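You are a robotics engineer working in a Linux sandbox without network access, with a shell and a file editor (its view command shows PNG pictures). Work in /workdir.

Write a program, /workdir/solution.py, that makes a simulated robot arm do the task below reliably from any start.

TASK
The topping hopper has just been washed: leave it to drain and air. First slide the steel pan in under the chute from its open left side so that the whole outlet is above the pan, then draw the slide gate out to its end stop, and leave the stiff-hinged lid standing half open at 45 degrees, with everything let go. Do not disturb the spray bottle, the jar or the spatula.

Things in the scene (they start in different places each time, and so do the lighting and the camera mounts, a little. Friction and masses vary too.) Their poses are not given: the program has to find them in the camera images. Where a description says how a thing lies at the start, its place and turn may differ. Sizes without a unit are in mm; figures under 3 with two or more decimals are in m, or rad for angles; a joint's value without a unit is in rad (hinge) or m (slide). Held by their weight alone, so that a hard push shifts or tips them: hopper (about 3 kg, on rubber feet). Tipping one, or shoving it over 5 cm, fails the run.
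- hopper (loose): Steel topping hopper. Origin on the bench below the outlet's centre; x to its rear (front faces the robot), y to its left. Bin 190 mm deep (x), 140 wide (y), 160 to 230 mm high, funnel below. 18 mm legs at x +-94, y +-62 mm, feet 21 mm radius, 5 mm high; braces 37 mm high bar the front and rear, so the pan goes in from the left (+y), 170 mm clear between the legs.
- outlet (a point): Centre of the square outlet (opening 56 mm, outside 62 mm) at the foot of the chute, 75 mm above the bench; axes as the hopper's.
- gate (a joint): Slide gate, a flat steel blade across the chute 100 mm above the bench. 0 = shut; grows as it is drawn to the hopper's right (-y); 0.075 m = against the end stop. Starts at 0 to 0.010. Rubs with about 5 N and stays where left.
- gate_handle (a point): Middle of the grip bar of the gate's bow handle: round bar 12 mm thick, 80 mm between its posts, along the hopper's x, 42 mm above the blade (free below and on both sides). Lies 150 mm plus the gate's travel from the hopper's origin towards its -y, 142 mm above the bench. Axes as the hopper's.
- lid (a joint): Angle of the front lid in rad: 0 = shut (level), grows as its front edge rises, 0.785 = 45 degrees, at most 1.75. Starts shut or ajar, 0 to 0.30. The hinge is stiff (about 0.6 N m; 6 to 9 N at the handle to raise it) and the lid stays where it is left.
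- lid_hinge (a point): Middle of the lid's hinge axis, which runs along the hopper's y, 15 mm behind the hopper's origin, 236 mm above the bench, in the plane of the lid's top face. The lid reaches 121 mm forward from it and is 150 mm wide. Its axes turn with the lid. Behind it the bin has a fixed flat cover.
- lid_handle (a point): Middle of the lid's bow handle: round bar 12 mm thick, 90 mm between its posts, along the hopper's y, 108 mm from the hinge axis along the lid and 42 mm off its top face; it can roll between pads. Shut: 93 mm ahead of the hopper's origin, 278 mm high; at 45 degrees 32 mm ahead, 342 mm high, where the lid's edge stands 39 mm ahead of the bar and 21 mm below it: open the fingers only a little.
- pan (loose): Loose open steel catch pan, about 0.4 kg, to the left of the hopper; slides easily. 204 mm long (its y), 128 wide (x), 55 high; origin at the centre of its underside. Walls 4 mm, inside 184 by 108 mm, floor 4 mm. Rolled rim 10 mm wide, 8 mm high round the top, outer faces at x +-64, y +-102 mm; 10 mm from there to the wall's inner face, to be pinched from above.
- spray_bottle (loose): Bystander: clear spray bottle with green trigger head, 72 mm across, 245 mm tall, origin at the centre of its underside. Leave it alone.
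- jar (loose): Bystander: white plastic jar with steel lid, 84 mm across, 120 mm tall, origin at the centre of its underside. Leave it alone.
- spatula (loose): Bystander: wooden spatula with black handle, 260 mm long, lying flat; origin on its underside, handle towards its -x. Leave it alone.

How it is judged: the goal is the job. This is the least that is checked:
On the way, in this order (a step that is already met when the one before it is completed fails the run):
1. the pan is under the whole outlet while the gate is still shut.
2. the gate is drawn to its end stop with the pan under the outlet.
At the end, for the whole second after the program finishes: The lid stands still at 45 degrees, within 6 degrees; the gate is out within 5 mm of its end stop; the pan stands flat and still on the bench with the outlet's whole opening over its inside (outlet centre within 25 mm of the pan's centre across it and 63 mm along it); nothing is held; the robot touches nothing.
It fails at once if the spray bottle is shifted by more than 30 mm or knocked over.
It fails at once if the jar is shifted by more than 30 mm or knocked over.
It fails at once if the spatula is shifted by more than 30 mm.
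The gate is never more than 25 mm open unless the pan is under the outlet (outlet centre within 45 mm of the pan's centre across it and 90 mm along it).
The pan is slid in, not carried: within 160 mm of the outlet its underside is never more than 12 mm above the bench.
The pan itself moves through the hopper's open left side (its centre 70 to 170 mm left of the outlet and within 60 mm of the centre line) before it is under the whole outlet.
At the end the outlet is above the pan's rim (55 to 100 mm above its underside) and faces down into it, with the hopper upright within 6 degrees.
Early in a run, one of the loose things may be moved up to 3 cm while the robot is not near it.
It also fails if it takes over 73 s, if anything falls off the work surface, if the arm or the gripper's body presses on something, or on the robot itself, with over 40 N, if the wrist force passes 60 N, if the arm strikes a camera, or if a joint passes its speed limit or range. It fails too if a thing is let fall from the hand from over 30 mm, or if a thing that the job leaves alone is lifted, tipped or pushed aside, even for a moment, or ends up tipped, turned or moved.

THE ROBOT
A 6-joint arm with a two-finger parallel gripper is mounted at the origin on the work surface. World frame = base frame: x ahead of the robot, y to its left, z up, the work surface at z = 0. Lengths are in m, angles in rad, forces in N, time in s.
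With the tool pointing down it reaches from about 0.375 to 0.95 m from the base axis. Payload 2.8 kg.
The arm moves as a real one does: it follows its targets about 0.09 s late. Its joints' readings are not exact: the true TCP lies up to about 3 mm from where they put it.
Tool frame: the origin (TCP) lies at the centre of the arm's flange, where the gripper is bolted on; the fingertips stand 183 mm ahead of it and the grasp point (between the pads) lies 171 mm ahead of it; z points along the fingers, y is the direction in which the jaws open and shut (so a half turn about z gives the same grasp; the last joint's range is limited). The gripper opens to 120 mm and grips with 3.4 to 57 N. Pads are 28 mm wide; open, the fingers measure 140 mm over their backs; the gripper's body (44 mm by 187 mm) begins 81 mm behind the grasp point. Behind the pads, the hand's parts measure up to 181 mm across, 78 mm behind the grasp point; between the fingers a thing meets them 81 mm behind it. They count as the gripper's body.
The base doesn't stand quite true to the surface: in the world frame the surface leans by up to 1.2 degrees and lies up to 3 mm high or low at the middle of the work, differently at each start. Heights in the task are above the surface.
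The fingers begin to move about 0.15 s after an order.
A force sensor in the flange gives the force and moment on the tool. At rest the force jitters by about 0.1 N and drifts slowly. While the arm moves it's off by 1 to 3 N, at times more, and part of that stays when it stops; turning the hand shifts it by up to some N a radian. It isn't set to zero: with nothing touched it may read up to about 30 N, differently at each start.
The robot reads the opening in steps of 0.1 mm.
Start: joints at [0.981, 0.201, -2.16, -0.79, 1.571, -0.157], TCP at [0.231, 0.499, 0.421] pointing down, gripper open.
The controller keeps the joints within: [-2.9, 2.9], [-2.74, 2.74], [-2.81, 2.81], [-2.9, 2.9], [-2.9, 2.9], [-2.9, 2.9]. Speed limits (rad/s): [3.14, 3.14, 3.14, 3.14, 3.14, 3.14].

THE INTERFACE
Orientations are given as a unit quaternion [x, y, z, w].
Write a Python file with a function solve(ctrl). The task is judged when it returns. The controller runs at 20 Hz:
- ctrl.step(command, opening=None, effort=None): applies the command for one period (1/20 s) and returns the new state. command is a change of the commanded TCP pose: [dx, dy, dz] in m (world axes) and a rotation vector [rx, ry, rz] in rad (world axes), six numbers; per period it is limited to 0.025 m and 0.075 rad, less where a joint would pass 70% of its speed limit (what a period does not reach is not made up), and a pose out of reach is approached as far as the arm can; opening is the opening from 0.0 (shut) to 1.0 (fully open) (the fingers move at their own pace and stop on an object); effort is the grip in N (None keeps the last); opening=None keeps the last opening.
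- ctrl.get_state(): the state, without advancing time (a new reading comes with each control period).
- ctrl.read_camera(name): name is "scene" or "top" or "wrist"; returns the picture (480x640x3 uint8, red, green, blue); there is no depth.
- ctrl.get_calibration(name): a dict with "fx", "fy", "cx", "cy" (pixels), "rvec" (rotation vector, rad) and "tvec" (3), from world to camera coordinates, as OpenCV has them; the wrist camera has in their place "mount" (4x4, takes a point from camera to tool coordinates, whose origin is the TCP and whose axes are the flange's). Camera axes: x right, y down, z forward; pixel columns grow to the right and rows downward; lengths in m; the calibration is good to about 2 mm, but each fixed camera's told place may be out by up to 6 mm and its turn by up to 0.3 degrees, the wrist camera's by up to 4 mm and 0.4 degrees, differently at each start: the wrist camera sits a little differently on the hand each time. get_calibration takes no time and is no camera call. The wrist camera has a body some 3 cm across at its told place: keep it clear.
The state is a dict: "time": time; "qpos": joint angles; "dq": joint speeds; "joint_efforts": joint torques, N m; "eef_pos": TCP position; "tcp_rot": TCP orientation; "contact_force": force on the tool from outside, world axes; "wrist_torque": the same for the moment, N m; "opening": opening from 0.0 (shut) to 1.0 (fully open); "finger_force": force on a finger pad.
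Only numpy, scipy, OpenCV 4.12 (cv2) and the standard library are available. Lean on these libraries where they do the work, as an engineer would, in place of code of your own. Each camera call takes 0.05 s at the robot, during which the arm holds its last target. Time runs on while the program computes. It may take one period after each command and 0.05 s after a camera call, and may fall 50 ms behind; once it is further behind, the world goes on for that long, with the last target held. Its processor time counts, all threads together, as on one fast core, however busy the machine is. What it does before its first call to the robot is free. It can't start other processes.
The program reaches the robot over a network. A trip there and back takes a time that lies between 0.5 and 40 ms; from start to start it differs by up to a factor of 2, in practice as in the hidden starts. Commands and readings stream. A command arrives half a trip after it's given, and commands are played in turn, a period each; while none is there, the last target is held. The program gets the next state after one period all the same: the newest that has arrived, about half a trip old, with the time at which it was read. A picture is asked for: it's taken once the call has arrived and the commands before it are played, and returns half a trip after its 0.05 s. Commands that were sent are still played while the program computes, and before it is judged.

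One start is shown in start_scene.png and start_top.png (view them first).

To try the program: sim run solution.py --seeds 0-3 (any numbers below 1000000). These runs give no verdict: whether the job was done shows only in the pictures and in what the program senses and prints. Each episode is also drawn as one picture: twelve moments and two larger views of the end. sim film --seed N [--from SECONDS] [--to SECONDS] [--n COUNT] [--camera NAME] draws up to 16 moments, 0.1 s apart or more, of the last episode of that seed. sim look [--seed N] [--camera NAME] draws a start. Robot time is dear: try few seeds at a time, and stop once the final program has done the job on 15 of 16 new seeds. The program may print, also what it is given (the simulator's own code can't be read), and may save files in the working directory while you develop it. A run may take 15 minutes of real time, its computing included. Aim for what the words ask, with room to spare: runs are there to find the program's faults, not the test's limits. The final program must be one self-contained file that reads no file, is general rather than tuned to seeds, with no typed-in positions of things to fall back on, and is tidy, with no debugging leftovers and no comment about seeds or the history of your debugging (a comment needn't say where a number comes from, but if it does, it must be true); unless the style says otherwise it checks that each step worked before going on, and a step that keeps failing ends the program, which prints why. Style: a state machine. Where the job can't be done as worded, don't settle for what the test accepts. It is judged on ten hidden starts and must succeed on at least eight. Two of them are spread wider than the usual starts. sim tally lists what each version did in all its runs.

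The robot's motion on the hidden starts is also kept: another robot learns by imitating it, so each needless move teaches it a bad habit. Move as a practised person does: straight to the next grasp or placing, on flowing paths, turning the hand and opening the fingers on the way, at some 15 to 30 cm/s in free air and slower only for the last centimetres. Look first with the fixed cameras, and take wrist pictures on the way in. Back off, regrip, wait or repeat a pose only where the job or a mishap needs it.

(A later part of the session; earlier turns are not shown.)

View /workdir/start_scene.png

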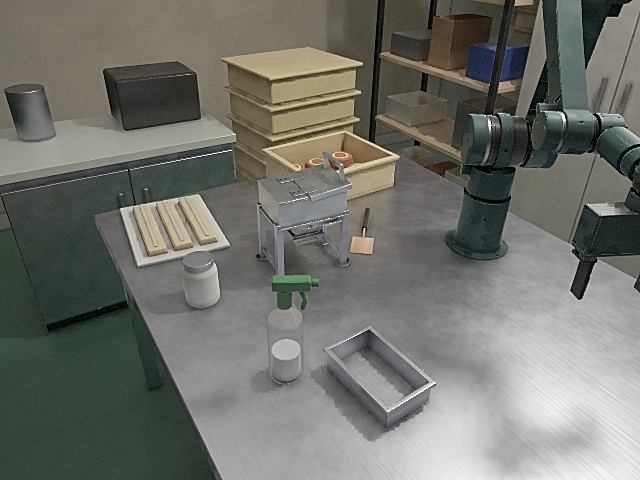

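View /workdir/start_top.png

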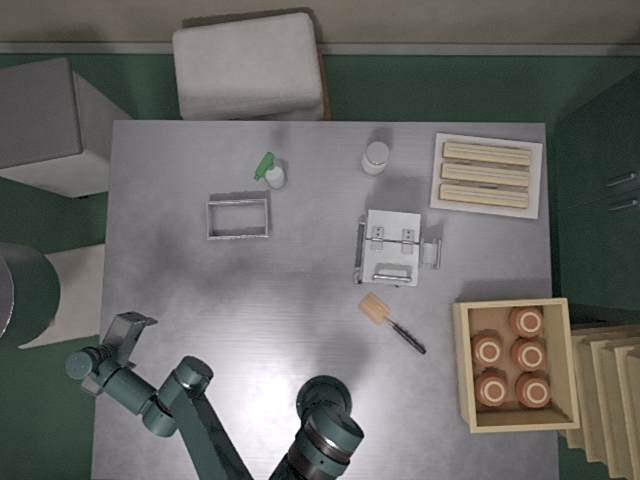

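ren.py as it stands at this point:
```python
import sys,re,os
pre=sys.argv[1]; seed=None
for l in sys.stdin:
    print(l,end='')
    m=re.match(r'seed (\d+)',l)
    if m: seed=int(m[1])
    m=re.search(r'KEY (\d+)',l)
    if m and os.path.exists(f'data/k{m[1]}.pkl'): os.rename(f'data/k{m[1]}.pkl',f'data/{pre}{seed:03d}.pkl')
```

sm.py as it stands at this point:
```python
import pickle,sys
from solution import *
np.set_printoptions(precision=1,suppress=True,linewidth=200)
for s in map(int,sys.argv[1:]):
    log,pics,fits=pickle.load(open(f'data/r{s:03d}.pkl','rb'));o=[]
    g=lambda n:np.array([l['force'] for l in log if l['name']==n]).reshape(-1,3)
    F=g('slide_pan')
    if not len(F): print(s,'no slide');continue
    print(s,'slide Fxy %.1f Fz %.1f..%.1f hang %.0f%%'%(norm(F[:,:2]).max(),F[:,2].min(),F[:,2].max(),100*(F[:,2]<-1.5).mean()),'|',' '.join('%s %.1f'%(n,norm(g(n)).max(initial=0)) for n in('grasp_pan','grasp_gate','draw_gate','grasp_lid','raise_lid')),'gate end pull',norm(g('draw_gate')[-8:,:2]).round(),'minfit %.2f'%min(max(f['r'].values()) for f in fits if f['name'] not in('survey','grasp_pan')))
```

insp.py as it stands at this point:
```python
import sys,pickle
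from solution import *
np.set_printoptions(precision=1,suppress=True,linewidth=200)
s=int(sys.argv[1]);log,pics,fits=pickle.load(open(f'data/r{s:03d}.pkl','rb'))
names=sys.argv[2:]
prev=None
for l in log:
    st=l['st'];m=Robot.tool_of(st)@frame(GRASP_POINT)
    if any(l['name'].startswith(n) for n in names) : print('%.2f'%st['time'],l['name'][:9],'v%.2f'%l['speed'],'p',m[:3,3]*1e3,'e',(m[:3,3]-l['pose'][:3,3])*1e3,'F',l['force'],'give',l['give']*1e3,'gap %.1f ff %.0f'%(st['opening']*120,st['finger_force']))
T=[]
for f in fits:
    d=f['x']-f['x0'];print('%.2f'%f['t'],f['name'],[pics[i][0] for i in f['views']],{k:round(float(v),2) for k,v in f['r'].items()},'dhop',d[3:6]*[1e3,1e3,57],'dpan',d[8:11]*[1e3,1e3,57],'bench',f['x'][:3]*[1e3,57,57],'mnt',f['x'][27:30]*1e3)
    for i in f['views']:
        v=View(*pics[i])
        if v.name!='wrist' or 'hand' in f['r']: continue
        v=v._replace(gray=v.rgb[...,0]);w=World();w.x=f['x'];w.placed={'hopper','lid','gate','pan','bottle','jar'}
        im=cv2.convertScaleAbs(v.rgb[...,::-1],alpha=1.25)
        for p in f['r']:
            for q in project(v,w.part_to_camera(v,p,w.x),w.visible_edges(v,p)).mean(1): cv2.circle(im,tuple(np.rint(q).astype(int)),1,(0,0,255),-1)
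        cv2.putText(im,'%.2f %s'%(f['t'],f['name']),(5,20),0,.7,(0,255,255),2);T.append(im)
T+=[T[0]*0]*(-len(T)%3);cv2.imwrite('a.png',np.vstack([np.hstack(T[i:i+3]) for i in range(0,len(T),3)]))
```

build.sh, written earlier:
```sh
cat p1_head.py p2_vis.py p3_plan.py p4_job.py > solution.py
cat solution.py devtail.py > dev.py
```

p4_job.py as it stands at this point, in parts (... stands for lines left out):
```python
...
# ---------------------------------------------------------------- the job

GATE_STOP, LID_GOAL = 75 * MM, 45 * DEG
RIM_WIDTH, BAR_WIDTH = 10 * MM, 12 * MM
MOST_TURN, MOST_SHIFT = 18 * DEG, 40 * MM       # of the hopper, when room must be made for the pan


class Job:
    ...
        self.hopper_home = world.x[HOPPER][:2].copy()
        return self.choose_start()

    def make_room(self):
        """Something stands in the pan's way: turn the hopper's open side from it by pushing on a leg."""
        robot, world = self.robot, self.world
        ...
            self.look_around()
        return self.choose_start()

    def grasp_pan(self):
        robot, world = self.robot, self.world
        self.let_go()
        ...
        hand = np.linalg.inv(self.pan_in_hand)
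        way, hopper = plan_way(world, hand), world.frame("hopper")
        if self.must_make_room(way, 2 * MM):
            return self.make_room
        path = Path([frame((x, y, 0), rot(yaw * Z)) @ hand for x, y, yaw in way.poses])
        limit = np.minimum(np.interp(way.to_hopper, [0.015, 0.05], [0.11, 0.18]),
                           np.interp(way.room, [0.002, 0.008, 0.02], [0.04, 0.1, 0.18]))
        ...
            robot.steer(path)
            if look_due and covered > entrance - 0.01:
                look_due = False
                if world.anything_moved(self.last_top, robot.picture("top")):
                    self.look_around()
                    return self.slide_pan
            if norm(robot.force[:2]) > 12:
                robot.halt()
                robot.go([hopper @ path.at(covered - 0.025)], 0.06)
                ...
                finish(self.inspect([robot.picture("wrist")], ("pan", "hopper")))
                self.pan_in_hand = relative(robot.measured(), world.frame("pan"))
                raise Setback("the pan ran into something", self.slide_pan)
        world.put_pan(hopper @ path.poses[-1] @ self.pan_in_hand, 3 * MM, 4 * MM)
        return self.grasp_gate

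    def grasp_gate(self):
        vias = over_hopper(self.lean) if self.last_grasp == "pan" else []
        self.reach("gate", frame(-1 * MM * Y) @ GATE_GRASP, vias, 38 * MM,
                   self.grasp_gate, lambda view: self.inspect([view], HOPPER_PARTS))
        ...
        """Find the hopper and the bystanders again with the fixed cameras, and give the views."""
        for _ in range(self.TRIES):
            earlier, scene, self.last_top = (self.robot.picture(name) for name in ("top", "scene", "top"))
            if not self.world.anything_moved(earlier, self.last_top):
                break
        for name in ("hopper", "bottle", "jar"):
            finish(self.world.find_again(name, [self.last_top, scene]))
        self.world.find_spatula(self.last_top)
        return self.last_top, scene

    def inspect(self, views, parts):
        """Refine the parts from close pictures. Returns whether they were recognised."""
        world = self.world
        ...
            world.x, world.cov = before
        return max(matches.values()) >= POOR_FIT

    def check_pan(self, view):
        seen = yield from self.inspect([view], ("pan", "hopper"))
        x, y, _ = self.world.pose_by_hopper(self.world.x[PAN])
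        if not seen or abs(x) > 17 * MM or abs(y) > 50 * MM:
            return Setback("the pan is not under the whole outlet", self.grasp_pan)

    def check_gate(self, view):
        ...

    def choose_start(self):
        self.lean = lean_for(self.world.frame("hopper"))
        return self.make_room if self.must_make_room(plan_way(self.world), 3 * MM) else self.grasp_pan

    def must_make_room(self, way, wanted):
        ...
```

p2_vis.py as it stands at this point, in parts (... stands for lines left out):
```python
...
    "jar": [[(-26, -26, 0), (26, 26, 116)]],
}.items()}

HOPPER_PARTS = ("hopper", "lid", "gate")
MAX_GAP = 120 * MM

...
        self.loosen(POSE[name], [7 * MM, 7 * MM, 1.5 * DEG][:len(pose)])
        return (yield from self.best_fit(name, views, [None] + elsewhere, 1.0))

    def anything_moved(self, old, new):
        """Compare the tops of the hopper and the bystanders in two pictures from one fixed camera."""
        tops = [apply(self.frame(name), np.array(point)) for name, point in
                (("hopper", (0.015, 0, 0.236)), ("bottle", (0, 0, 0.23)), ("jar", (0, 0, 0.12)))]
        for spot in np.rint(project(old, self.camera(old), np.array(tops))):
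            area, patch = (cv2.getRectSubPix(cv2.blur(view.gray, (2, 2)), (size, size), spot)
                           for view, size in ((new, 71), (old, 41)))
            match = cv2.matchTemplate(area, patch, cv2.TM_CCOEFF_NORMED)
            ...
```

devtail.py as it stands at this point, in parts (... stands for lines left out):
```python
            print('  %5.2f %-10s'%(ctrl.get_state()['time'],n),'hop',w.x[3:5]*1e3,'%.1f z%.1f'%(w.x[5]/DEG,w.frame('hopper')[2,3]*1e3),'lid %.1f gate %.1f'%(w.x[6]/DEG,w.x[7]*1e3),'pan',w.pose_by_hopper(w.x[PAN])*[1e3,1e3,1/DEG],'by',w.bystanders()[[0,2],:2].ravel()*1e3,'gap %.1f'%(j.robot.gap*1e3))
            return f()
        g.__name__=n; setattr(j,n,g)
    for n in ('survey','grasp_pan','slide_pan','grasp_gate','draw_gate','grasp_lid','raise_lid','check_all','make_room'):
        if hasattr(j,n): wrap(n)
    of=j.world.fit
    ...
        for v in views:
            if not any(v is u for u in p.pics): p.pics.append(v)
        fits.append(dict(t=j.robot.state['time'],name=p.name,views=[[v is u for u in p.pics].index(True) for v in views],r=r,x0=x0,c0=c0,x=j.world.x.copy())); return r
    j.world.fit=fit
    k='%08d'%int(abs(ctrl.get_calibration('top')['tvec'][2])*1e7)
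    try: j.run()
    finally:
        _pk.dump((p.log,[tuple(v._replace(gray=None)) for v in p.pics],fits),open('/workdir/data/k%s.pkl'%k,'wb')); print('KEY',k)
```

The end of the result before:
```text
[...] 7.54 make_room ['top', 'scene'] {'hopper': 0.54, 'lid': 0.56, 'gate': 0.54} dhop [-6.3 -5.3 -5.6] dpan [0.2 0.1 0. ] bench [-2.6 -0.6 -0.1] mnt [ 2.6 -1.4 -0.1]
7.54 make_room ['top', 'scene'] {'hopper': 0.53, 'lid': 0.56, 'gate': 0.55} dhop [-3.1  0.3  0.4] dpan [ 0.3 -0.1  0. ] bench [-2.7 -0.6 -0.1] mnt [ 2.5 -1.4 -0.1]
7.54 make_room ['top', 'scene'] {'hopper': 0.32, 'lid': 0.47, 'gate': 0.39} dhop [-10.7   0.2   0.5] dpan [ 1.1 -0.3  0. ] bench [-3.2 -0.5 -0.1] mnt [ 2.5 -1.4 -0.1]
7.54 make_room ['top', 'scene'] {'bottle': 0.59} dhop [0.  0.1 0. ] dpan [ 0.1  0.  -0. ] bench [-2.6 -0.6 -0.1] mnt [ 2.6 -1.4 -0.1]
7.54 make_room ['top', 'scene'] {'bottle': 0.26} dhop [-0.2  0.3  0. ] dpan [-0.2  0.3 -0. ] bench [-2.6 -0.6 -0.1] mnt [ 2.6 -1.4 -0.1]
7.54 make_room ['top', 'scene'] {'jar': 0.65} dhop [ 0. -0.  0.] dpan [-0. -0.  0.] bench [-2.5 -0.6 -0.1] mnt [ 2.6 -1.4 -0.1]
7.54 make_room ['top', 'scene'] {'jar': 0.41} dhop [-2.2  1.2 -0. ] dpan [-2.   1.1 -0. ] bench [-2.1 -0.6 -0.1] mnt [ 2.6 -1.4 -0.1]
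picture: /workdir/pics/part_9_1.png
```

```bash
cd /workdir && sim film --seed 1 --from 3.5 --to 6.8 --n 12 --camera top | tail -1; python3 - <<'E'
import cv2,numpy as np,glob,os
f=max(glob.glob('pics/part_*_1.png'),key=os.path.getmtime);im=cv2.imread(f);print(im.shape)
w=im.shape[1]//4 if im.shape[0]%225==0 and im.shape[0]==675 else 400;h=w*3//4
T=[im[r*h:(r+1)*h,c*w:(c+1)*w] for r in range(im.shape[0]//h) for c in range(im.shape[1]//w)]
T=[cv2.resize(t[int(.25*h):int(.6*h),int(.3*w):int(.65*w)],(400,300),interpolation=cv2.INTER_CUBIC) for t in T]
for i,t in enumerate(T): cv2.putText(t,'%.1f'%(3.5+.3*i),(5,20),0,.7,(0,255,255),2);cv2.line(t,(280,0),(280,300),(0,0,255))
cv2.imwrite('a.png',np.vstack([np.hstack(T[i:i+4]) for i in (0,4,8)]))
E
```

View /workdir/a.png

```text
picture: /workdir/pics/part_10_1.png
(675, 1200, 3)
```

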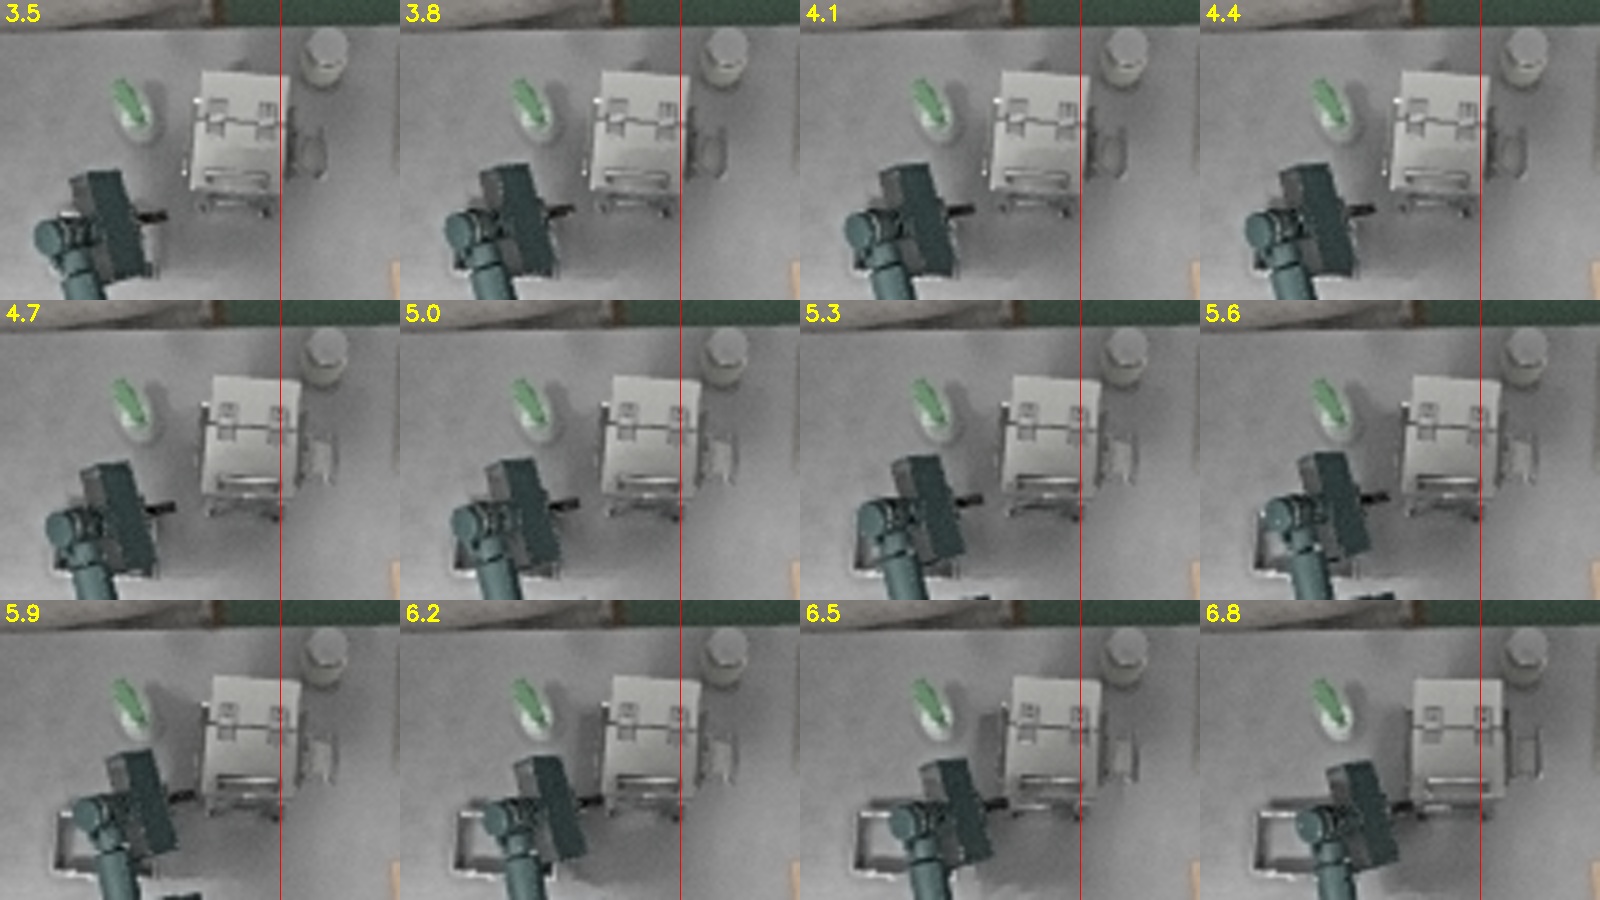

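```bash
cd /workdir && python3 - <<'E'
p=open('p4_job.py').read()
def rep(a,b):
    global p
    assert p.count(a)==1,a
    p=p.replace(a,b)
old=p[p.index('    def make_room(self):'):p.index('    def grasp_pan(self):')]
rep(old,'''    def reach_leg(self):
        """Something stands in the pan's way, so the hopper's open side is to be turned from it."""
        self.let_go()
        self.robot.set_fingers(0.0, 40)
        self.robot.go([self.world.frame("hopper") @ leg_push(0, d) for d in (0.22, 0.12, 0.05)], CRUISE)
        self.look_around()
        return self.turn_hopper

    def turn_hopper(self):
        robot, world = self.robot, self.world
        finish(self.inspect([robot.picture("wrist")], HOPPER_PARTS))
        angle, hopper = self.plan_turn(), world.frame("hopper")
        if not angle:
            return self.choose_start()
        path = Path.through([relative(hopper, robot.pose), frame(18 * MM * Y) @ leg_push()]
                            + [leg_push(a) for a in np.linspace(0, angle + 1.5 * DEG, 6)])
        look_due, stuck = True, False
        for covered in robot.follow(path, np.interp(path.along, [0.03, 0.05], [0.1, 0.06]), hopper):
            if look_due and covered > 0.035:
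                look_due = False
                if self.has_moved(["hopper"]):
                    robot.go([world.frame("hopper") @ leg_push(0, 0.05)], 0.1)
                    raise Setback("the hopper has been moved", self.turn_hopper)
                robot.touching = True
            if norm(robot.force) > 25:
                stuck = True
                robot.halt()
                break
        robot.go([frame(hopper[:3, :3] @ (-0.02, 0.045, 0.04)) @ robot.pose], 0.15)
        robot.touching = False
        if stuck:
            raise Setback("the hopper will not turn")
        self.turned += angle
        world.x = world.with_hopper_moved(hopper_turn(angle)).x
        world.loosen(HOPPER, [4 * MM, 4 * MM, 2 * DEG])
        self.look_around()
        return self.choose_start()

''')
rep('''            return self.make_room
        path''','''            return self.reach_leg
        path''')
rep("return self.make_room if self.must","return self.reach_leg if self.must")
rep('''                if world.anything_moved(self.last_top, robot.picture("top")):
                    self.look_around()
                    return self.slide_pan
''','''                if self.has_moved(STANDING):
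                    return self.slide_pan
''')
rep('''        world.put_pan(hopper @ path.poses[-1] @ self.pan_in_hand, 3 * MM, 4 * MM)
        return self.grasp_gate
''','''        world.put_pan(hopper @ path.poses[-1] @ self.pan_in_hand, 3 * MM, 4 * MM)
        if self.has_moved(["hopper"]) and not self.pan_is_placed():
            raise Setback("the hopper has been moved", self.slide_pan)
        return self.grasp_gate
''')
rep('''            if not self.world.anything_moved(earlier, self.last_top):
                break
        for name in ("hopper", "bottle", "jar"):
''','''            if not self.world.any_moved(STANDING, earlier, self.last_top):
                break
        for name in STANDING:
''')
rep('''    def inspect(self, views, parts):''','''    def has_moved(self, names):
        """Whether one of the things has moved since the last look around. If so, look around again."""
        moved = self.world.any_moved(names, self.last_top, self.robot.picture("top"))
        if moved:
            self.look_around()
        return moved

    def inspect(self, views, parts):''')
rep('''    def check_pan(self, view):
        seen = yield from self.inspect([view], ("pan", "hopper"))
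        x, y, _ = self.world.pose_by_hopper(self.world.x[PAN])
        if not seen or abs(x) > 17 * MM or abs(y) > 50 * MM:
''','''    def pan_is_placed(self):
        x, y, _ = self.world.pose_by_hopper(self.world.x[PAN])
        return abs(x) < 17 * MM and abs(y) < 50 * MM

    def check_pan(self, view):
        seen = yield from self.inspect([view], ("pan", "hopper"))
        if not seen or not self.pan_is_placed():
''')
rep('''RIM_WIDTH, BAR_WIDTH''' +''' = 10 * MM, 12 * MM
''','''RIM_WIDTH, BAR_WIDTH = 10 * MM, 12 * MM
STANDING = ("hopper", "bottle", "jar")
''')
open('p4_job.py','w').write(p)
p=open('p2_vis.py').read()
old=p[p.index('    def anything_moved('):p.index('            area, patch =')]
rep(old,'''    def any_moved(self, names, old, new):
        """Compare the things' tops in two pictures from one fixed camera."""
        tops = np.array([apply(self.frame(name), TOPS[name] * Z) for name in names])
        for spot in np.rint(project(old, self.camera(old), tops)):
''')
rep('''HOPPER_PARTS = (''','''TOPS = {"hopper": 236 * MM, "bottle": 230 * MM, "jar": 120 * MM}
HOPPER_PARTS = (''')
open('p2_vis.py','w').write(p)
p=open('devtail.py').read()
p=p.replace("'make_room'","'reach_leg','turn_hopper'")
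p=p.replace("    k='%08d'","""    om=j.world.any_moved
    def am(names,old,new):
        r=om(names,old,new)
        if r: print('        moved',names,'%.2f'%j.robot.state['time'])
        p.pics.append(new); return r
    j.world.any_moved=am
    k='%08d'""")
p=p.replace("    j.world.fit=fit\n","    j.world.fit=fit\n    def whm(m,w=j.world):\n        o=World();o.x=w.x.copy();o.spatula=w.spatula;return World.with_hopper_moved(o,m)\n    j.world.with_hopper_moved=whm\n")
open('devtail.py','w').write(p)
E
sh build.sh; sim run dev.py --seeds 10,24,12 2>&1 | python3 ren.py r; OPENBLAS_NUM_THREADS=1 python3 sm.py 10 24 12
```

```text
seed 10: ran (29.27 s, 1.94 s of it while the program computed)
  peaks (forces smoothed over 0.04 s; joint_speed as a share of its limit): {'wrist_N': 17.76, 'joint_speed': 0.48}
  printed:
       0.00 survey     hop [0. 0.] 0.0 z0.0 lid 8.6 gate 5.0 pan [0. 0. 0.] by [0. 0. 0. 0.] gap 120.0
       0.84 reach_leg  hop [ 632.3 -204.1] -25.4 z-2.5 lid 8.9 gate 7.9 pan [-362.1  367.    39. ] by [-28.5 419.7  42.9 223.7] gap 120.0
       4.11 turn_hopper hop [ 632.6 -204. ] -25.4 z-2.5 lid 8.9 gate 8.2 pan [-362.2  366.9   39. ] by [-28.7 419.6  43.4 224.3] gap 0.5
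       7.18 grasp_pan  hop [ 618.5 -224.9] -16.0 z-0.2 lid 8.4 gate 9.1 pan [-289.2  444.9   29.5] by [ 48.3 442.8  87.1 238.6] gap 0.5
      11.16 slide_pan  hop [ 619.8 -225.4] -15.9 z1.0 lid 8.5 gate 9.1 pan [-303.5  450.6   29.2] by [ 48.8 442.2  86.9 237.7] gap 10.7
      15.10 grasp_gate hop [ 619.8 -225.4] -15.9 z1.0 lid 8.5 gate 9.1 pan [ 1.5 25.4 -2. ] by [ 48.8 442.2  86.9 237.7] gap 10.7
      20.27 draw_gate  hop [ 617.4 -222.9] -16.0 z0.3 lid 6.7 gate 9.3 pan [ 4.9 24.9 -2.1] by [ 51.5 440.3  89.6 235.8] gap 11.4
      21.52 grasp_lid  hop [ 617.4 -222.9] -16.0 z0.3 lid 6.7 gate 74.3 pan [ 4.9 24.9 -2.1] by [ 51.5 440.3  89.6 235.8] gap 11.4
      25.31 raise_lid  hop [ 617.2 -222.9] -16.1 z0.0 lid 7.4 gate 75.4 pan [ 5.  25.  -1.9] by [ 50.7 440.4  89.2 236.1] gap 11.3
      26.81 check_all  hop [ 617.2 -222.9] -16.1 z0.0 lid 44.4 gate 75.4 pan [ 5.  25.  -1.9] by [ 50.7 440.4  89.2 236.1] gap 11.3
    Done: pan 3 mm across and 25 mm along from the outlet, gate at 75.4 mm, lid at 45.4 degrees.
    KEY 13707750
seed 24: ran (31.39 s, 2.37 s of it while the program computed)
  peaks (forces smoothed over 0.04 s; joint_speed as a share of its limit): {'wrist_N': 21.89, 'joint_speed': 0.49}
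  printed:
       0.00 survey     hop [0. 0.] 0.0 z0.0 lid 8.6 gate 5.0 pan [0. 0. 0.] by [0. 0. 0. 0.] gap 120.0
       0.65 grasp_pan  hop [ 611.2 -169.1] -18.0 z0.3 lid 10.4 gate 6.0 pan [-142.4  328.5    1. ] by [ 27.9 300.4 119.  153.7] gap 120.0
       4.29 slide_pan  hop [ 634.  -177.3] -18.0 z1.9 lid 10.8 gate 6.3 pan [-165.7  321.6    1.1] by [  4.8 294.6  96.3 148.2] gap 10.7
       4.72 reach_leg  hop [ 634.  -177.3] -18.0 z1.9 lid 10.8 gate 6.3 pan [-165.1  321.6    1.1] by [  4.8 294.6  96.3 148.2] gap 10.7
       7.78 turn_hopper hop [ 634.3 -177.1] -18.0 z2.1 lid 11.0 gate 6.3 pan [-165.3  321.3    1.1] by [  4.6 294.3  96.1 147.9] gap 0.5
      10.89 grasp_pan  hop [ 623.1 -198.2] -8.5 z2.0 lid 11.1 gate 6.9 pan [-101.8  366.8   -8.5] by [ 61.7 312.8 127.6 152.8] gap 0.5
      14.43 slide_pan  hop [ 622.9 -199. ] -8.6 z2.0 lid 11.2 gate 6.9 pan [-102.4  367.2   -8.4] by [ 61.2 312.8 127.4 153.1] gap 10.7
      17.52 grasp_gate hop [ 622.9 -199. ] -8.6 z2.0 lid 11.2 gate 6.9 pan [ 1.1 25.4 -2.1] by [ 61.2 312.8 127.4 153.1] gap 10.7
      22.66 draw_gate  hop [ 626.2 -196.2] -8.5 z-2.2 lid 13.5 gate 7.6 pan [-4.9 23.5 -2. ] by [ 59.  309.9 125.1 150. ] gap 11.4
      23.86 grasp_lid  hop [ 626.2 -196.2] -8.5 z-2.2 lid 13.5 gate 74.0 pan [-4.9 23.5 -2. ] by [ 59.  309.9 125.1 150. ] gap 11.4
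      27.64 raise_lid  hop [ 626.1 -195.5] -8.6 z-2.3 lid 14.6 gate 75.4 pan [-4.8 22.9 -1.9] by [ 58.6 309.2 125.  149.5] gap 11.3
      28.94 check_all  hop [ 626.1 -195.5] -8.6 z-2.3 lid 44.3 gate 75.4 pan [-4.8 22.9 -1.9] by [ 58.6 309.2 125.  149.5] gap 11.3
    Done: pan -4 mm across and 24 mm along from the outlet, gate at 75.4 mm, lid at 46.4 degrees.
    KEY 13242003
seed 12: ran (20.27 s, 0.76 s of it while the program computed)
  peaks (forces smoothed over 0.04 s; joint_speed as a share of its limit): {'wrist_N': 14.28, 'joint_speed': 0.5}
  printed:
       0.00 survey     hop [0. 0.] 0.0 z0.0 lid 8.6 gate 5.0 pan [0. 0. 0.] by [0. 0. 0. 0.] gap 120.0
       0.53 grasp_pan  hop [604.9   4.6] 9.8 z-0.0 lid 15.6 gate 3.6 pan [ 27.4 238.8 -25.3] by [ 173.8  163.3  163.1 -125.5] gap 120.0
       4.12 slide_pan  hop [624.3   9.7] 9.8 z3.9 lid 16.1 gate 3.2 pan [  5.3 233.1 -25.4] by [ 151.9  157.8  141.3 -130.4] gap 10.8
       6.34 grasp_gate hop [624.3   9.7] 9.8 z3.9 lid 16.1 gate 3.2 pan [ 1.  24.8 -2.1] by [ 151.9  157.8  141.3 -130.4] gap 10.8
      11.53 draw_gate  hop [623.5  10.4] 9.8 z3.8 lid 16.3 gate 8.4 pan [ 1.2 24.1 -2.6] by [ 152.5  157.   142.  -131.2] gap 11.4
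      12.78 grasp_lid  hop [623.5  10.4] 9.8 z3.8 lid 16.3 gate 74.9 pan [ 1.2 24.1 -2.6] by [ 152.5  157.   142.  -131.2] gap 11.4
      16.56 raise_lid  hop [623.3   9.7] 9.7 z2.9 lid 16.1 gate 75.0 pan [ 1.5 24.6 -2.5] by [ 152.7  157.8  142.6 -130.3] gap 11.3
      17.81 check_all  hop [623.3   9.7] 9.7 z2.9 lid 44.3 gate 75.0 pan [ 1.5 24.6 -2.5] by [ 152.7  157.8  142.6 -130.3] gap 11.3
    Done: pan 1 mm across and 24 mm along from the outlet, gate at 75.2 mm, lid at 45.1 degrees.
    KEY 13223513
seed 10 drawn, picture: /workdir/pics/film_46_10.png
seed 12 drawn, picture: /workdir/pics/film_46_12.png
seed 24 drawn, picture: /workdir/pics/film_46_24.png
3 run
10 slide Fxy 5.3 Fz -2.5..16.9 hang 8% | grasp_pan 5.0 grasp_gate 5.6 draw_gate 10.7 grasp_lid 10.5 raise_lid 11.4 gate end pull [6. 5. 5. 5. 5. 6. 8. 9.] minfit 0.19
24 slide Fxy 4.1 Fz -3.8..15.2 hang 14% | grasp_pan 4.4 grasp_gate 6.1 draw_gate 14.5 grasp_lid 9.7 raise_lid 10.8 gate end pull [5. 5. 5. 5. 5. 6. 6. 8.] minfit 0.34
12 slide Fxy 3.2 Fz -3.1..7.7 hang 19% | grasp_pan 3.9 grasp_gate 6.5 draw_gate 18.2 grasp_lid 10.9 raise_lid 11.1 gate end pull [ 6.  6.  6.  6.  7.  7.  9. 10.] minfit 0.48
```

View /workdir/pics/film_46_10.png

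```bash
cd /workdir && export OPENBLAS_NUM_THREADS=1; python3 insp.py 12 draw | grep -v dhop | cut -c1-170; python3 insp.py 24 draw | grep -v dhop | cut -c1-170;  python3 insp.py 10 | cut -c1-170
```

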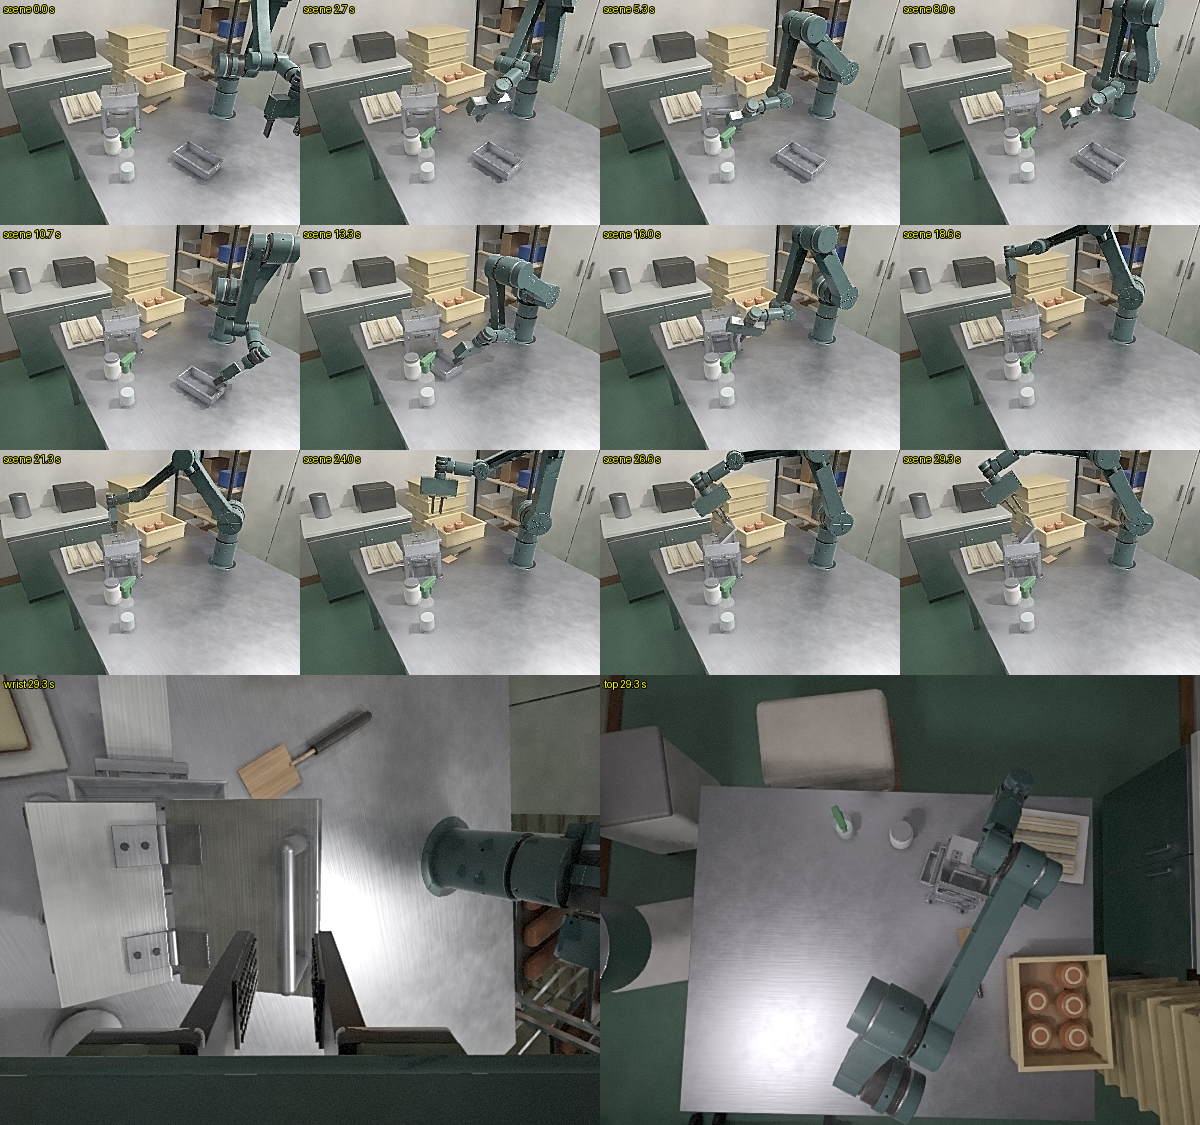

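```text
11.57 draw_gate v0.03 p [ 648.3 -144.4  147.6] e [-0.5  0.8 -0.1] F [-1.8  2.6  1.6] give [-0.  0.  0.] gap 11.4 ff 25
11.62 draw_gate v0.07 p [ 648.3 -144.4  147.5] e [-0.8  2.6 -0.2] F [-2.3  1.6  2.8] give [-0.  -0.   0.1] gap 11.4 ff 25
11.68 draw_gate v0.10 p [ 648.3 -144.4  147.5] e [-1.3  6.  -0.4] F [-1.6  2.4  2. ] give [-0.  -0.   0.2] gap 11.4 ff 25
11.72 draw_gate v0.10 p [ 648.5 -144.7  147.3] e [-2.  10.6 -0.7] F [-4.2  2.1  5.8] give [-0.2 -0.   0.6] gap 11.4 ff 25
11.78 draw_gate v0.10 p [ 649.1 -148.1  147.2] e [-2.  12.2 -1.2] F [-11.4   6.8  12.4] give [-0.7 -0.1  1. ] gap 11.4 ff 25
11.82 draw_gate v0.10 p [ 649.9 -152.8  147.3] e [-1.6 12.6 -1.6] F [-9.3  6.   9.1] give [-1.1 -0.2  1.5] gap 11.4 ff 25
11.88 draw_gate v0.10 p [ 650.7 -157.6  147.7] e [-1.3 12.7 -1.8] F [-7.7  5.3  5.6] give [-1.6 -0.3  1.8] gap 11.4 ff 25
11.93 draw_gate v0.10 p [ 651.4 -162.   147.7] e [-0.9 13.4 -2.1] F [-3.5  6.   0.3] give [-1.7 -0.3  1.8] gap 11.4 ff 25
11.97 draw_gate v0.10 p [ 652.2 -166.5  147.8] e [-0.9 13.7 -2.1] F [-1.4  7.4  0.5] give [-1.7 -0.3  1.8] gap 11.4 ff 25
12.03 draw_gate v0.10 p [ 653.  -171.3  147.9] e [-0.9 13.9 -2.1] F [ 0.7  6.6 -1.9] give [-1.6 -0.3  1.8] gap 11.4 ff 25
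12.07 draw_gate v0.10 p [ 653.9 -176.3  147.9] e [-0.9 13.9 -2.1] F [ 0.4  6.3 -1. ] give [-1.6 -0.3  1.8] gap 11.4 ff 25
12.12 draw_gate v0.10 p [ 654.8 -181.3  148. ] e [-0.9 13.8 -2.1] F [-0.2  6.3 -0.8] give [-1.6 -0.3  1.8] gap 11.4 ff 25
12.18 draw_gate v0.10 p [ 655.7 -186.2  148. ] e [-0.8 13.7 -2.1] F [-0.1  6.9  0.4] give [-1.6 -0.3  1.8] gap 11.4 ff 25
12.22 draw_gate v0.08 p [ 656.6 -191.2  148.1] e [-0.8 13.5 -2.1] F [-1.6  6.8  0.1] give [-1.6 -0.3  1.8] gap 11.4 ff 25
12.28 draw_gate v0.06 p [ 657.4 -196.   148.2] e [-0.6 12.6 -2.1] F [-2.3  6.3  0. ] give [-1.6 -0.3  1.8] gap 11.4 ff 25
12.32 draw_gate v0.04 p [ 658.1 -200.1  148.2] e [-0.4 11.4 -2.1] F [-2.   6.6  1.1] give [-1.6 -0.3  1.8] gap 11.4 ff 25
12.38 draw_gate v0.03 p [ 658.7 -203.2  148.3] e [-0.2 10.3 -2. ] F [-0.9  5.7  0.5] give [-1.6 -0.3  1.8] gap 11.4 ff 25
12.43 draw_gate v0.02 p [ 659.1 -205.3  148.3] e [ 0.   9.5 -2. ] F [-1.7  5.2 -0.2] give [-1.6 -0.3  1.8] gap 11.4 ff 25
12.47 draw_gate v0.02 p [ 659.3 -206.6  148.3] e [ 0.1  9.  -2. ] F [-1.7  5.6  0.6] give [-1.6 -0.3  1.8] gap 11.4 ff 25
12.53 draw_gate v0.02 p [ 659.5 -207.5  148.3] e [ 0.1  9.  -2. ] F [-1.4  5.8  0.6] give [-1.6 -0.3  1.8] gap 11.4 ff 25
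12.57 draw_gate v0.02 p [ 659.6 -208.3  148.3] e [ 0.1  9.1 -2. ] F [-1.3  6.   1. ] give [-1.6 -0.3  1.8] gap 11.4 ff 25
12.62 draw_gate v0.02 p [ 659.8 -209.1  148.3] e [ 0.1  9.2 -2. ] F [-2.1  6.3  1. ] give [-1.6 -0.3  1.8] gap 11.4 ff 25
12.68 draw_gate v0.02 p [ 659.9 -209.7  148.3] e [ 0.   9.5 -2.1] F [-1.8  6.6  0.9] give [-1.6 -0.3  1.8] gap 11.4 ff 25
12.72 draw_gate v0.02 p [ 659.9 -209.8  148.2] e [-0.1 10.3 -2.2] F [-3.1  8.2  1. ] give [-1.7 -0.3  1.8] gap 11.4 ff 25
12.78 draw_gate v0.00 p [ 659.9 -210.   148. ] e [-0.2 10.9 -2.4] F [-3.9  9.5  2.2] give [-1.7 -0.3  1.9] gap 11.4 ff 25
22.71 draw_gate v0.03 p [ 601.6 -353.   138.7] e [0.3 1.2 0.4] F [-1.8  4.5  4.7] give [-0.1  0.   0.3] gap 11.4 ff 25
22.76 draw_gate v0.07 p [ 601.6 -353.   138.7] e [0.6 3.  0.1] F [-3.2  3.   5.1] give [-0.3  0.   0.6] gap 11.4 ff 25
22.81 draw_gate v0.10 p [ 601.6 -353.   138.7] e [ 1.3  6.4 -0.2] F [-2.6  4.4  4.8] give [-0.4  0.1  0.9] gap 11.4 ff 25
22.86 draw_gate v0.10 p [ 601.7 -353.3  138.6] e [ 2.3 11.  -0.6] F [-3.9  3.9  5.6] give [-0.7  0.1  1.3] gap 11.4 ff 25
22.91 draw_gate v0.10 p [ 601.2 -356.3  138.6] e [ 2.8 12.9 -0.9] F [-7.2  7.9  9.7] give [-1.1  0.2  1.7] gap 11.4 ff 25
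22.96 draw_gate v0.10 p [ 600.4 -361.1  138.6] e [ 3.2 13.  -1.3] F [-5.6  6.8  7.8] give [-1.6  0.2  2.2] gap 11.4 ff 25
23.01 draw_gate v0.10 p [ 599.7 -365.6  138.6] e [ 3.6 13.3 -1.7] F [-2.8  5.9  4.9] give [-1.8  0.2  2.5] gap 11.4 ff 25
23.06 draw_gate v0.10 p [ 599.  -370.   138.5] e [ 3.9 13.9 -2. ] F [-0.1  6.5  1.8] give [-1.8  0.2  2.5] gap 11.4 ff 25
23.11 draw_gate v0.10 p [ 598.3 -374.6  138.5] e [ 3.9 14.2 -2.1] F [ 2.6  5.9 -0.8] give [-1.8  0.2  2.5] gap 11.4 ff 25
23.16 draw_gate v0.10 p [ 597.6 -379.5  138.4] e [ 3.9 14.3 -2.1] F [ 4.1  6.  -1.7] give [-1.6  0.2  2.5] gap 11.4 ff 25
23.21 draw_gate v0.10 p [ 596.8 -384.5  138.3] e [ 3.8 14.2 -2.2] F [ 3.   6.3 -0.9] give [-1.6  0.2  2.5] gap 11.4 ff 25
23.26 draw_gate v0.10 p [ 596.1 -389.6  138.2] e [ 3.8 14.1 -2.2] F [ 2.5  6.4 -0.3] give [-1.6  0.2  2.5] gap 11.4 ff 25
23.31 draw_gate v0.10 p [ 595.4 -394.6  138.1] e [ 3.7 14.  -2.3] F [1.5 6.3 0.1] give [-1.6  0.2  2.5] gap 11.4 ff 25
23.36 draw_gate v0.08 p [ 594.6 -399.6  138. ] e [ 3.7 14.  -2.3] F [ 1.5  5.8 -0.5] give [-1.6  0.2  2.5] gap 11.4 ff 25
23.41 draw_gate v0.06 p [ 593.9 -404.5  137.9] e [ 3.6 13.2 -2.4] F [0.  5.5 0.1] give [-1.6  0.2  2.5] gap 11.4 ff 25
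23.46 draw_gate v0.05 p [ 593.3 -408.9  137.8] e [ 3.5 12.  -2.4] F [-0.2  6.   0.3] give [-1.6  0.2  2.5] gap 11.4 ff 25
23.51 draw_gate v0.03 p [ 592.8 -412.3  137.8] e [ 3.3 10.9 -2.4] F [0.3 4.7 0.1] give [-1.6  0.2  2.5] gap 11.4 ff 25
23.56 draw_gate v0.02 p [ 592.4 -414.7  137.7] e [ 3.2 10.  -2.5] F [0.4 5.5 0.4] give [-1.6  0.2  2.5] gap 11.4 ff 25
23.61 draw_gate v0.02 p [ 592.2 -416.2  137.7] e [ 3.1  9.3 -2.5] F [-0.2  5.4  0.6] give [-1.6  0.2  2.5] gap 11.4 ff 25
23.66 draw_gate v0.02 p [ 592.  -417.1  137.7] e [ 3.1  9.3 -2.5] F [0.3 5.2 0.6] give [-1.6  0.2  2.5] gap 11.4 ff 25
23.71 draw_gate v0.02 p [ 591.9 -417.9  137.7] e [ 3.1  9.4 -2.5] F [0.7 4.5 0.8] give [-1.6  0.2  2.5] gap 11.4 ff 25
23.76 draw_gate v0.02 p [ 591.8 -418.7  137.6] e [ 3.1  9.5 -2.5] F [1.2 5.5 0.9] give [-1.6  0.2  2.5] gap 11.4 ff 25
23.81 draw_gate v0.02 p [ 591.8 -418.8  137.6] e [ 3.2 10.3 -2.6] F [0.8 5.7 0.6] give [-1.6  0.2  2.5] gap 11.4 ff 25
23.86 draw_gate v0.00 p [ 591.8 -419.   137.5] e [ 3.4 11.  -2.7] F [-0.   8.4  2.5] give [-1.6  0.2  2.5] gap 11.4 ff 25
0.17 survey ['top', 'scene'] {'hopper': 0.59, 'lid': 0.57, 'gate': 0.57} dhop [-0.5  3.7 -1.4] dpan [0. 0. 0.] bench [-0.5 -0.5 -0.1] mnt [0. 0. 0.]
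0.17 survey ['top', 'scene'] {'pan': 0.59} dhop [-0.6 -1.4 -0. ] dpan [-3.1  1.2 -1.4] bench [-1.  -0.5  0.2] mnt [0. 0. 0.]
0.17 survey ['top', 'scene'] {'bottle': 0.52} dhop [-0.5 -0.3 -0. ] dpan [-0.3 -0.3 -0. ] bench [-0.9 -0.5  0.2] mnt [0. 0. 0.]
0.17 survey ['top', 'scene'] {'jar': 0.59} dhop [-0.1 -0.   0. ] dpan [ 0.1 -0.1 -0. ] bench [-0.8 -0.5  0.2] mnt [0. 0. 0.]
0.17 survey ['wrist'] {'hand': 0.86} dhop [0. 0. 0.] dpan [0. 0. 0.] bench [-0.8 -0.5  0.2] mnt [ 2.6 -1.5 -2.8]
3.92 reach_leg ['top', 'scene'] {'hopper': 0.55, 'lid': 0.55, 'gate': 0.52} dhop [ 0.2 -0.1 -0. ] dpan [ 0.1 -0.   0. ] bench [-0.8 -0.5  0.3] mnt [ 2.6 -1.5 -2.8]
3.92 reach_leg ['top', 'scene'] {'hopper': 0.35, 'lid': 0.38, 'gate': 0.48} dhop [-17.3   8.7  -0.9] dpan [ 2.9 -1.6  0. ] bench [-1.1 -0.5  0.3] mnt [ 2.6 -1.5 -2.8]
3.92 reach_leg ['top', 'scene'] {'bottle': 0.51} dhop [ 0.   0.1 -0. ] dpan [ 0.  0. -0.] bench [-0.8 -0.5  0.3] mnt [ 2.6 -1.5 -2.8]
3.92 reach_leg ['top', 'scene'] {'bottle': 0.19} dhop [-0.9 -0.1 -0. ] dpan [-0.9 -0.1 -0. ] bench [-0.7 -0.6  0.3] mnt [ 2.6 -1.5 -2.8]
3.92 reach_leg ['top', 'scene'] {'jar': 0.6} dhop [0.1 0.1 0. ] dpan [ 0.1  0.  -0. ] bench [-0.7 -0.6  0.3] mnt [ 2.6 -1.5 -2.8]
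3.92 reach_leg ['top', 'scene'] {'jar': 0.35} dhop [1.5 3.1 0. ] dpan [1.4 2.9 0. ] bench [-0.8 -0.5  0.4] mnt [ 2.6 -1.5 -2.8]
4.16 turn_hopper ['wrist'] {'hopper': 0.45, 'lid': 0.0, 'gate': 0.0} dhop [-0.4 -0.8  0. ] dpan [-0.1 -0.5 -0. ] bench [ 1.3 -0.5  0.2] mnt [ 2.6 -1.4 -2.7]
6.91 turn_hopper ['top', 'scene'] {'hopper': 0.54, 'lid': 0.52, 'gate': 0.53} dhop [-2.1 -3.3 -0.6] dpan [ 0.1  0.2 -0. ] bench [ 1.4 -0.5  0.2] mnt [ 2.6 -1.4 -2.7]
6.91 turn_hopper ['top', 'scene'] {'hopper': 0.54, 'lid': 0.52, 'gate': 0.48} dhop [-1.9  2.4 -0.6] dpan [ 0.2 -0.2  0. ] bench [ 1.4 -0.5  0.2] mnt [ 2.6 -1.4 -2.7]
6.91 turn_hopper ['top', 'scene'] {'hopper': 0.33, 'lid': 0.37, 'gate': 0.4} dhop [-5.4  3.3 -1.2] dpan [ 0.4 -0.4  0. ] bench [ 1.3 -0.5  0.2] mnt [ 2.6 -1.4 -2.7]
6.91 turn_hopper ['top', 'scene'] {'bottle': 0.51} dhop [-0. -0. -0.] dpan [ 0. -0.  0.] bench [ 1.4 -0.5  0.2] mnt [ 2.6 -1.4 -2.7]
6.91 turn_hopper ['top', 'scene'] {'bottle': 0.22} dhop [-0.6 -0.2  0. ] dpan [-0.6 -0.2  0. ] bench [ 1.4 -0.5  0.2] mnt [ 2.7 -1.4 -2.7]
6.91 turn_hopper ['top', 'scene'] {'jar': 0.62} dhop [ 0.  0. -0.] dpan [ 0.1 -0.  -0. ] bench [ 1.4 -0.5  0.2] mnt [ 2.6 -1.4 -2.7]
6.91 turn_hopper ['top', 'scene'] {'jar': 0.61} dhop [-0.7 -2.1 -0. ] dpan [-0.6 -2.  -0. ] bench [ 1.1 -0.6  0.2] mnt [ 2.7 -1.4 -2.7]
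8.95 grasp_pan ['wrist'] {'pan': 0.48} dhop [ 0.2 -0.7  0. ] dpan [ 0.8 -3.1  0.1] bench [ 0.5 -0.5  0.2] mnt [ 2.6 -1.4 -2.7]
9.05 grasp_pan ['wrist'] {'pan': 0.47} dhop [ 0.   0.1 -0. ] dpan [-0.7  1.6 -0.1] bench [ 1.5 -0.5  0.2] mnt [ 2.7 -1.4 -2.7]
9.10 grasp_pan ['wrist'] {'pan': 0.2} dhop [ 0.1 -0.1  0. ] dpan [-1.7 -4.5 -2.3] bench [ 1.2 -0.5  0.2] mnt [ 2.6 -1.4 -2.7]
9.41 grasp_pan ['wrist'] {'pan': 0.46} dhop [-0.2  0.5 -0. ] dpan [-11.    9.7  -0.3] bench [ 1.  -0.5  0.2] mnt [ 2.6 -1.4 -2.7]
9.51 grasp_pan ['wrist'] {'pan': 0.39} dhop [ 0.   0.4 -0. ] dpan [  0.4 -15.6  -5.8] bench [ 1.  -0.5  0.2] mnt [ 2.5 -1.3 -2.7]
10.88 grasp_pan ['top', 'scene'] {'hopper': 0.57, 'lid': 0.58, 'gate': 0.57} dhop [-0.   0.6  0. ] dpan [0. 0. 0.] bench [ 1.2 -0.5  0.2] mnt [ 2.6 -1.5 -2.7]
10.88 grasp_pan ['top', 'scene'] {'hopper': 0.31, 'lid': 0.41, 'gate': 0.49} dhop [-3.1  1.2 -0.9] dpan [0. 0. 0.] bench [ 0.9 -0.5  0.2] mnt [ 2.6 -1.4 -2.7]
10.88 grasp_pan ['top', 'scene'] {'bottle': 0.5} dhop [ 0.  0. -0.] dpan [0. 0. 0.] bench [ 1.2 -0.5  0.2] mnt [ 2.6 -1.5 -2.7]
10.88 grasp_pan ['top', 'scene'] {'bottle': 0.19} dhop [-0.5 -0.1  0. ] dpan [0. 0. 0.] bench [ 1.2 -0.5  0.2] mnt [ 2.6 -1.5 -2.7]
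10.88 grasp_pan ['top', 'scene'] {'jar': 0.6} dhop [ 0.  0. -0.] dpan [0. 0. 0.] bench [ 1.2 -0.5  0.2] mnt [ 2.6 -1.4 -2.7]
10.88 grasp_pan ['top', 'scene'] {'jar': 0.61} dhop [-2.   0.4 -0. ] dpan [0. 0. 0.] bench [ 1.3 -0.6  0.2] mnt [ 2.7 -1.5 -2.7]
10.88 grasp_pan ['top', 'scene', 'wrist'] {'pan': 0.57} dhop [ 1.3 -0.9  0. ] dpan [-0.5  2.  -0.1] bench [ 3.  -0.6  0.3] mnt [ 2.5 -1.4 -2.7]
15.91 grasp_gate ['wrist'] {'pan': 0.46, 'hopper': 0.4} dhop [-1.4  0.3  0. ] dpan [ 1.   0.5 -0.1] bench [ 3.1 -0.6  0.3] mnt [ 2.6 -1.4 -2.7]
18.57 grasp_gate ['wrist'] {'hopper': 0.5, 'lid': 0.55, 'gate': 0.61} dhop [-0.4  1.1 -0.2] dpan [-0.1  0.4 -0. ] bench [ 2.7 -0.6  0.3] mnt [ 2.6 -1.4 -2.7]
18.98 grasp_gate ['wrist'] {'hopper': 0.48, 'lid': 0.61, 'gate': 0.55} dhop [-0.6  1.2  0.1] dpan [-0.1  0.2  0. ] bench [ 2.3 -0.6  0.3] mnt [ 2.6 -1.4 -2.7]
22.34 grasp_lid ['wrist'] {'hopper': 0.44, 'lid': 0.0, 'gate': 0.66} dhop [-0.2 -0.5 -0.1] dpan [-0.  -0.1 -0. ] bench [ 2.7 -0.6  0.3] mnt [ 2.6 -1.4 -2.7]
23.65 grasp_lid ['wrist'] {'hopper': 0.51, 'lid': 0.63, 'gate': 0.63} dhop [-0.1  0.5  0.1] dpan [-0.  0.  0.] bench [ 2.3 -0.6  0.3] mnt [ 2.6 -1.4 -2.7]
24.06 grasp_lid ['wrist'] {'hopper': 0.52, 'lid': 0.64, 'gate': 0.0} dhop [ 0.2 -0.1 -0.2] dpan [-0. -0.  0.] bench [ 2.  -0.6  0.3] mnt [ 2.6 -1.4 -2.7]
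27.88 check_all ['scene', 'wrist'] {'hopper': 0.53, 'lid': 0.56, 'gate': 0.0} dhop [ 1.5 -0.4  0. ] dpan [-0.2  0.2 -0. ] bench [ 3.2 -0.6  0.3] mnt [ 2.7 -1.4 -2.8]
```

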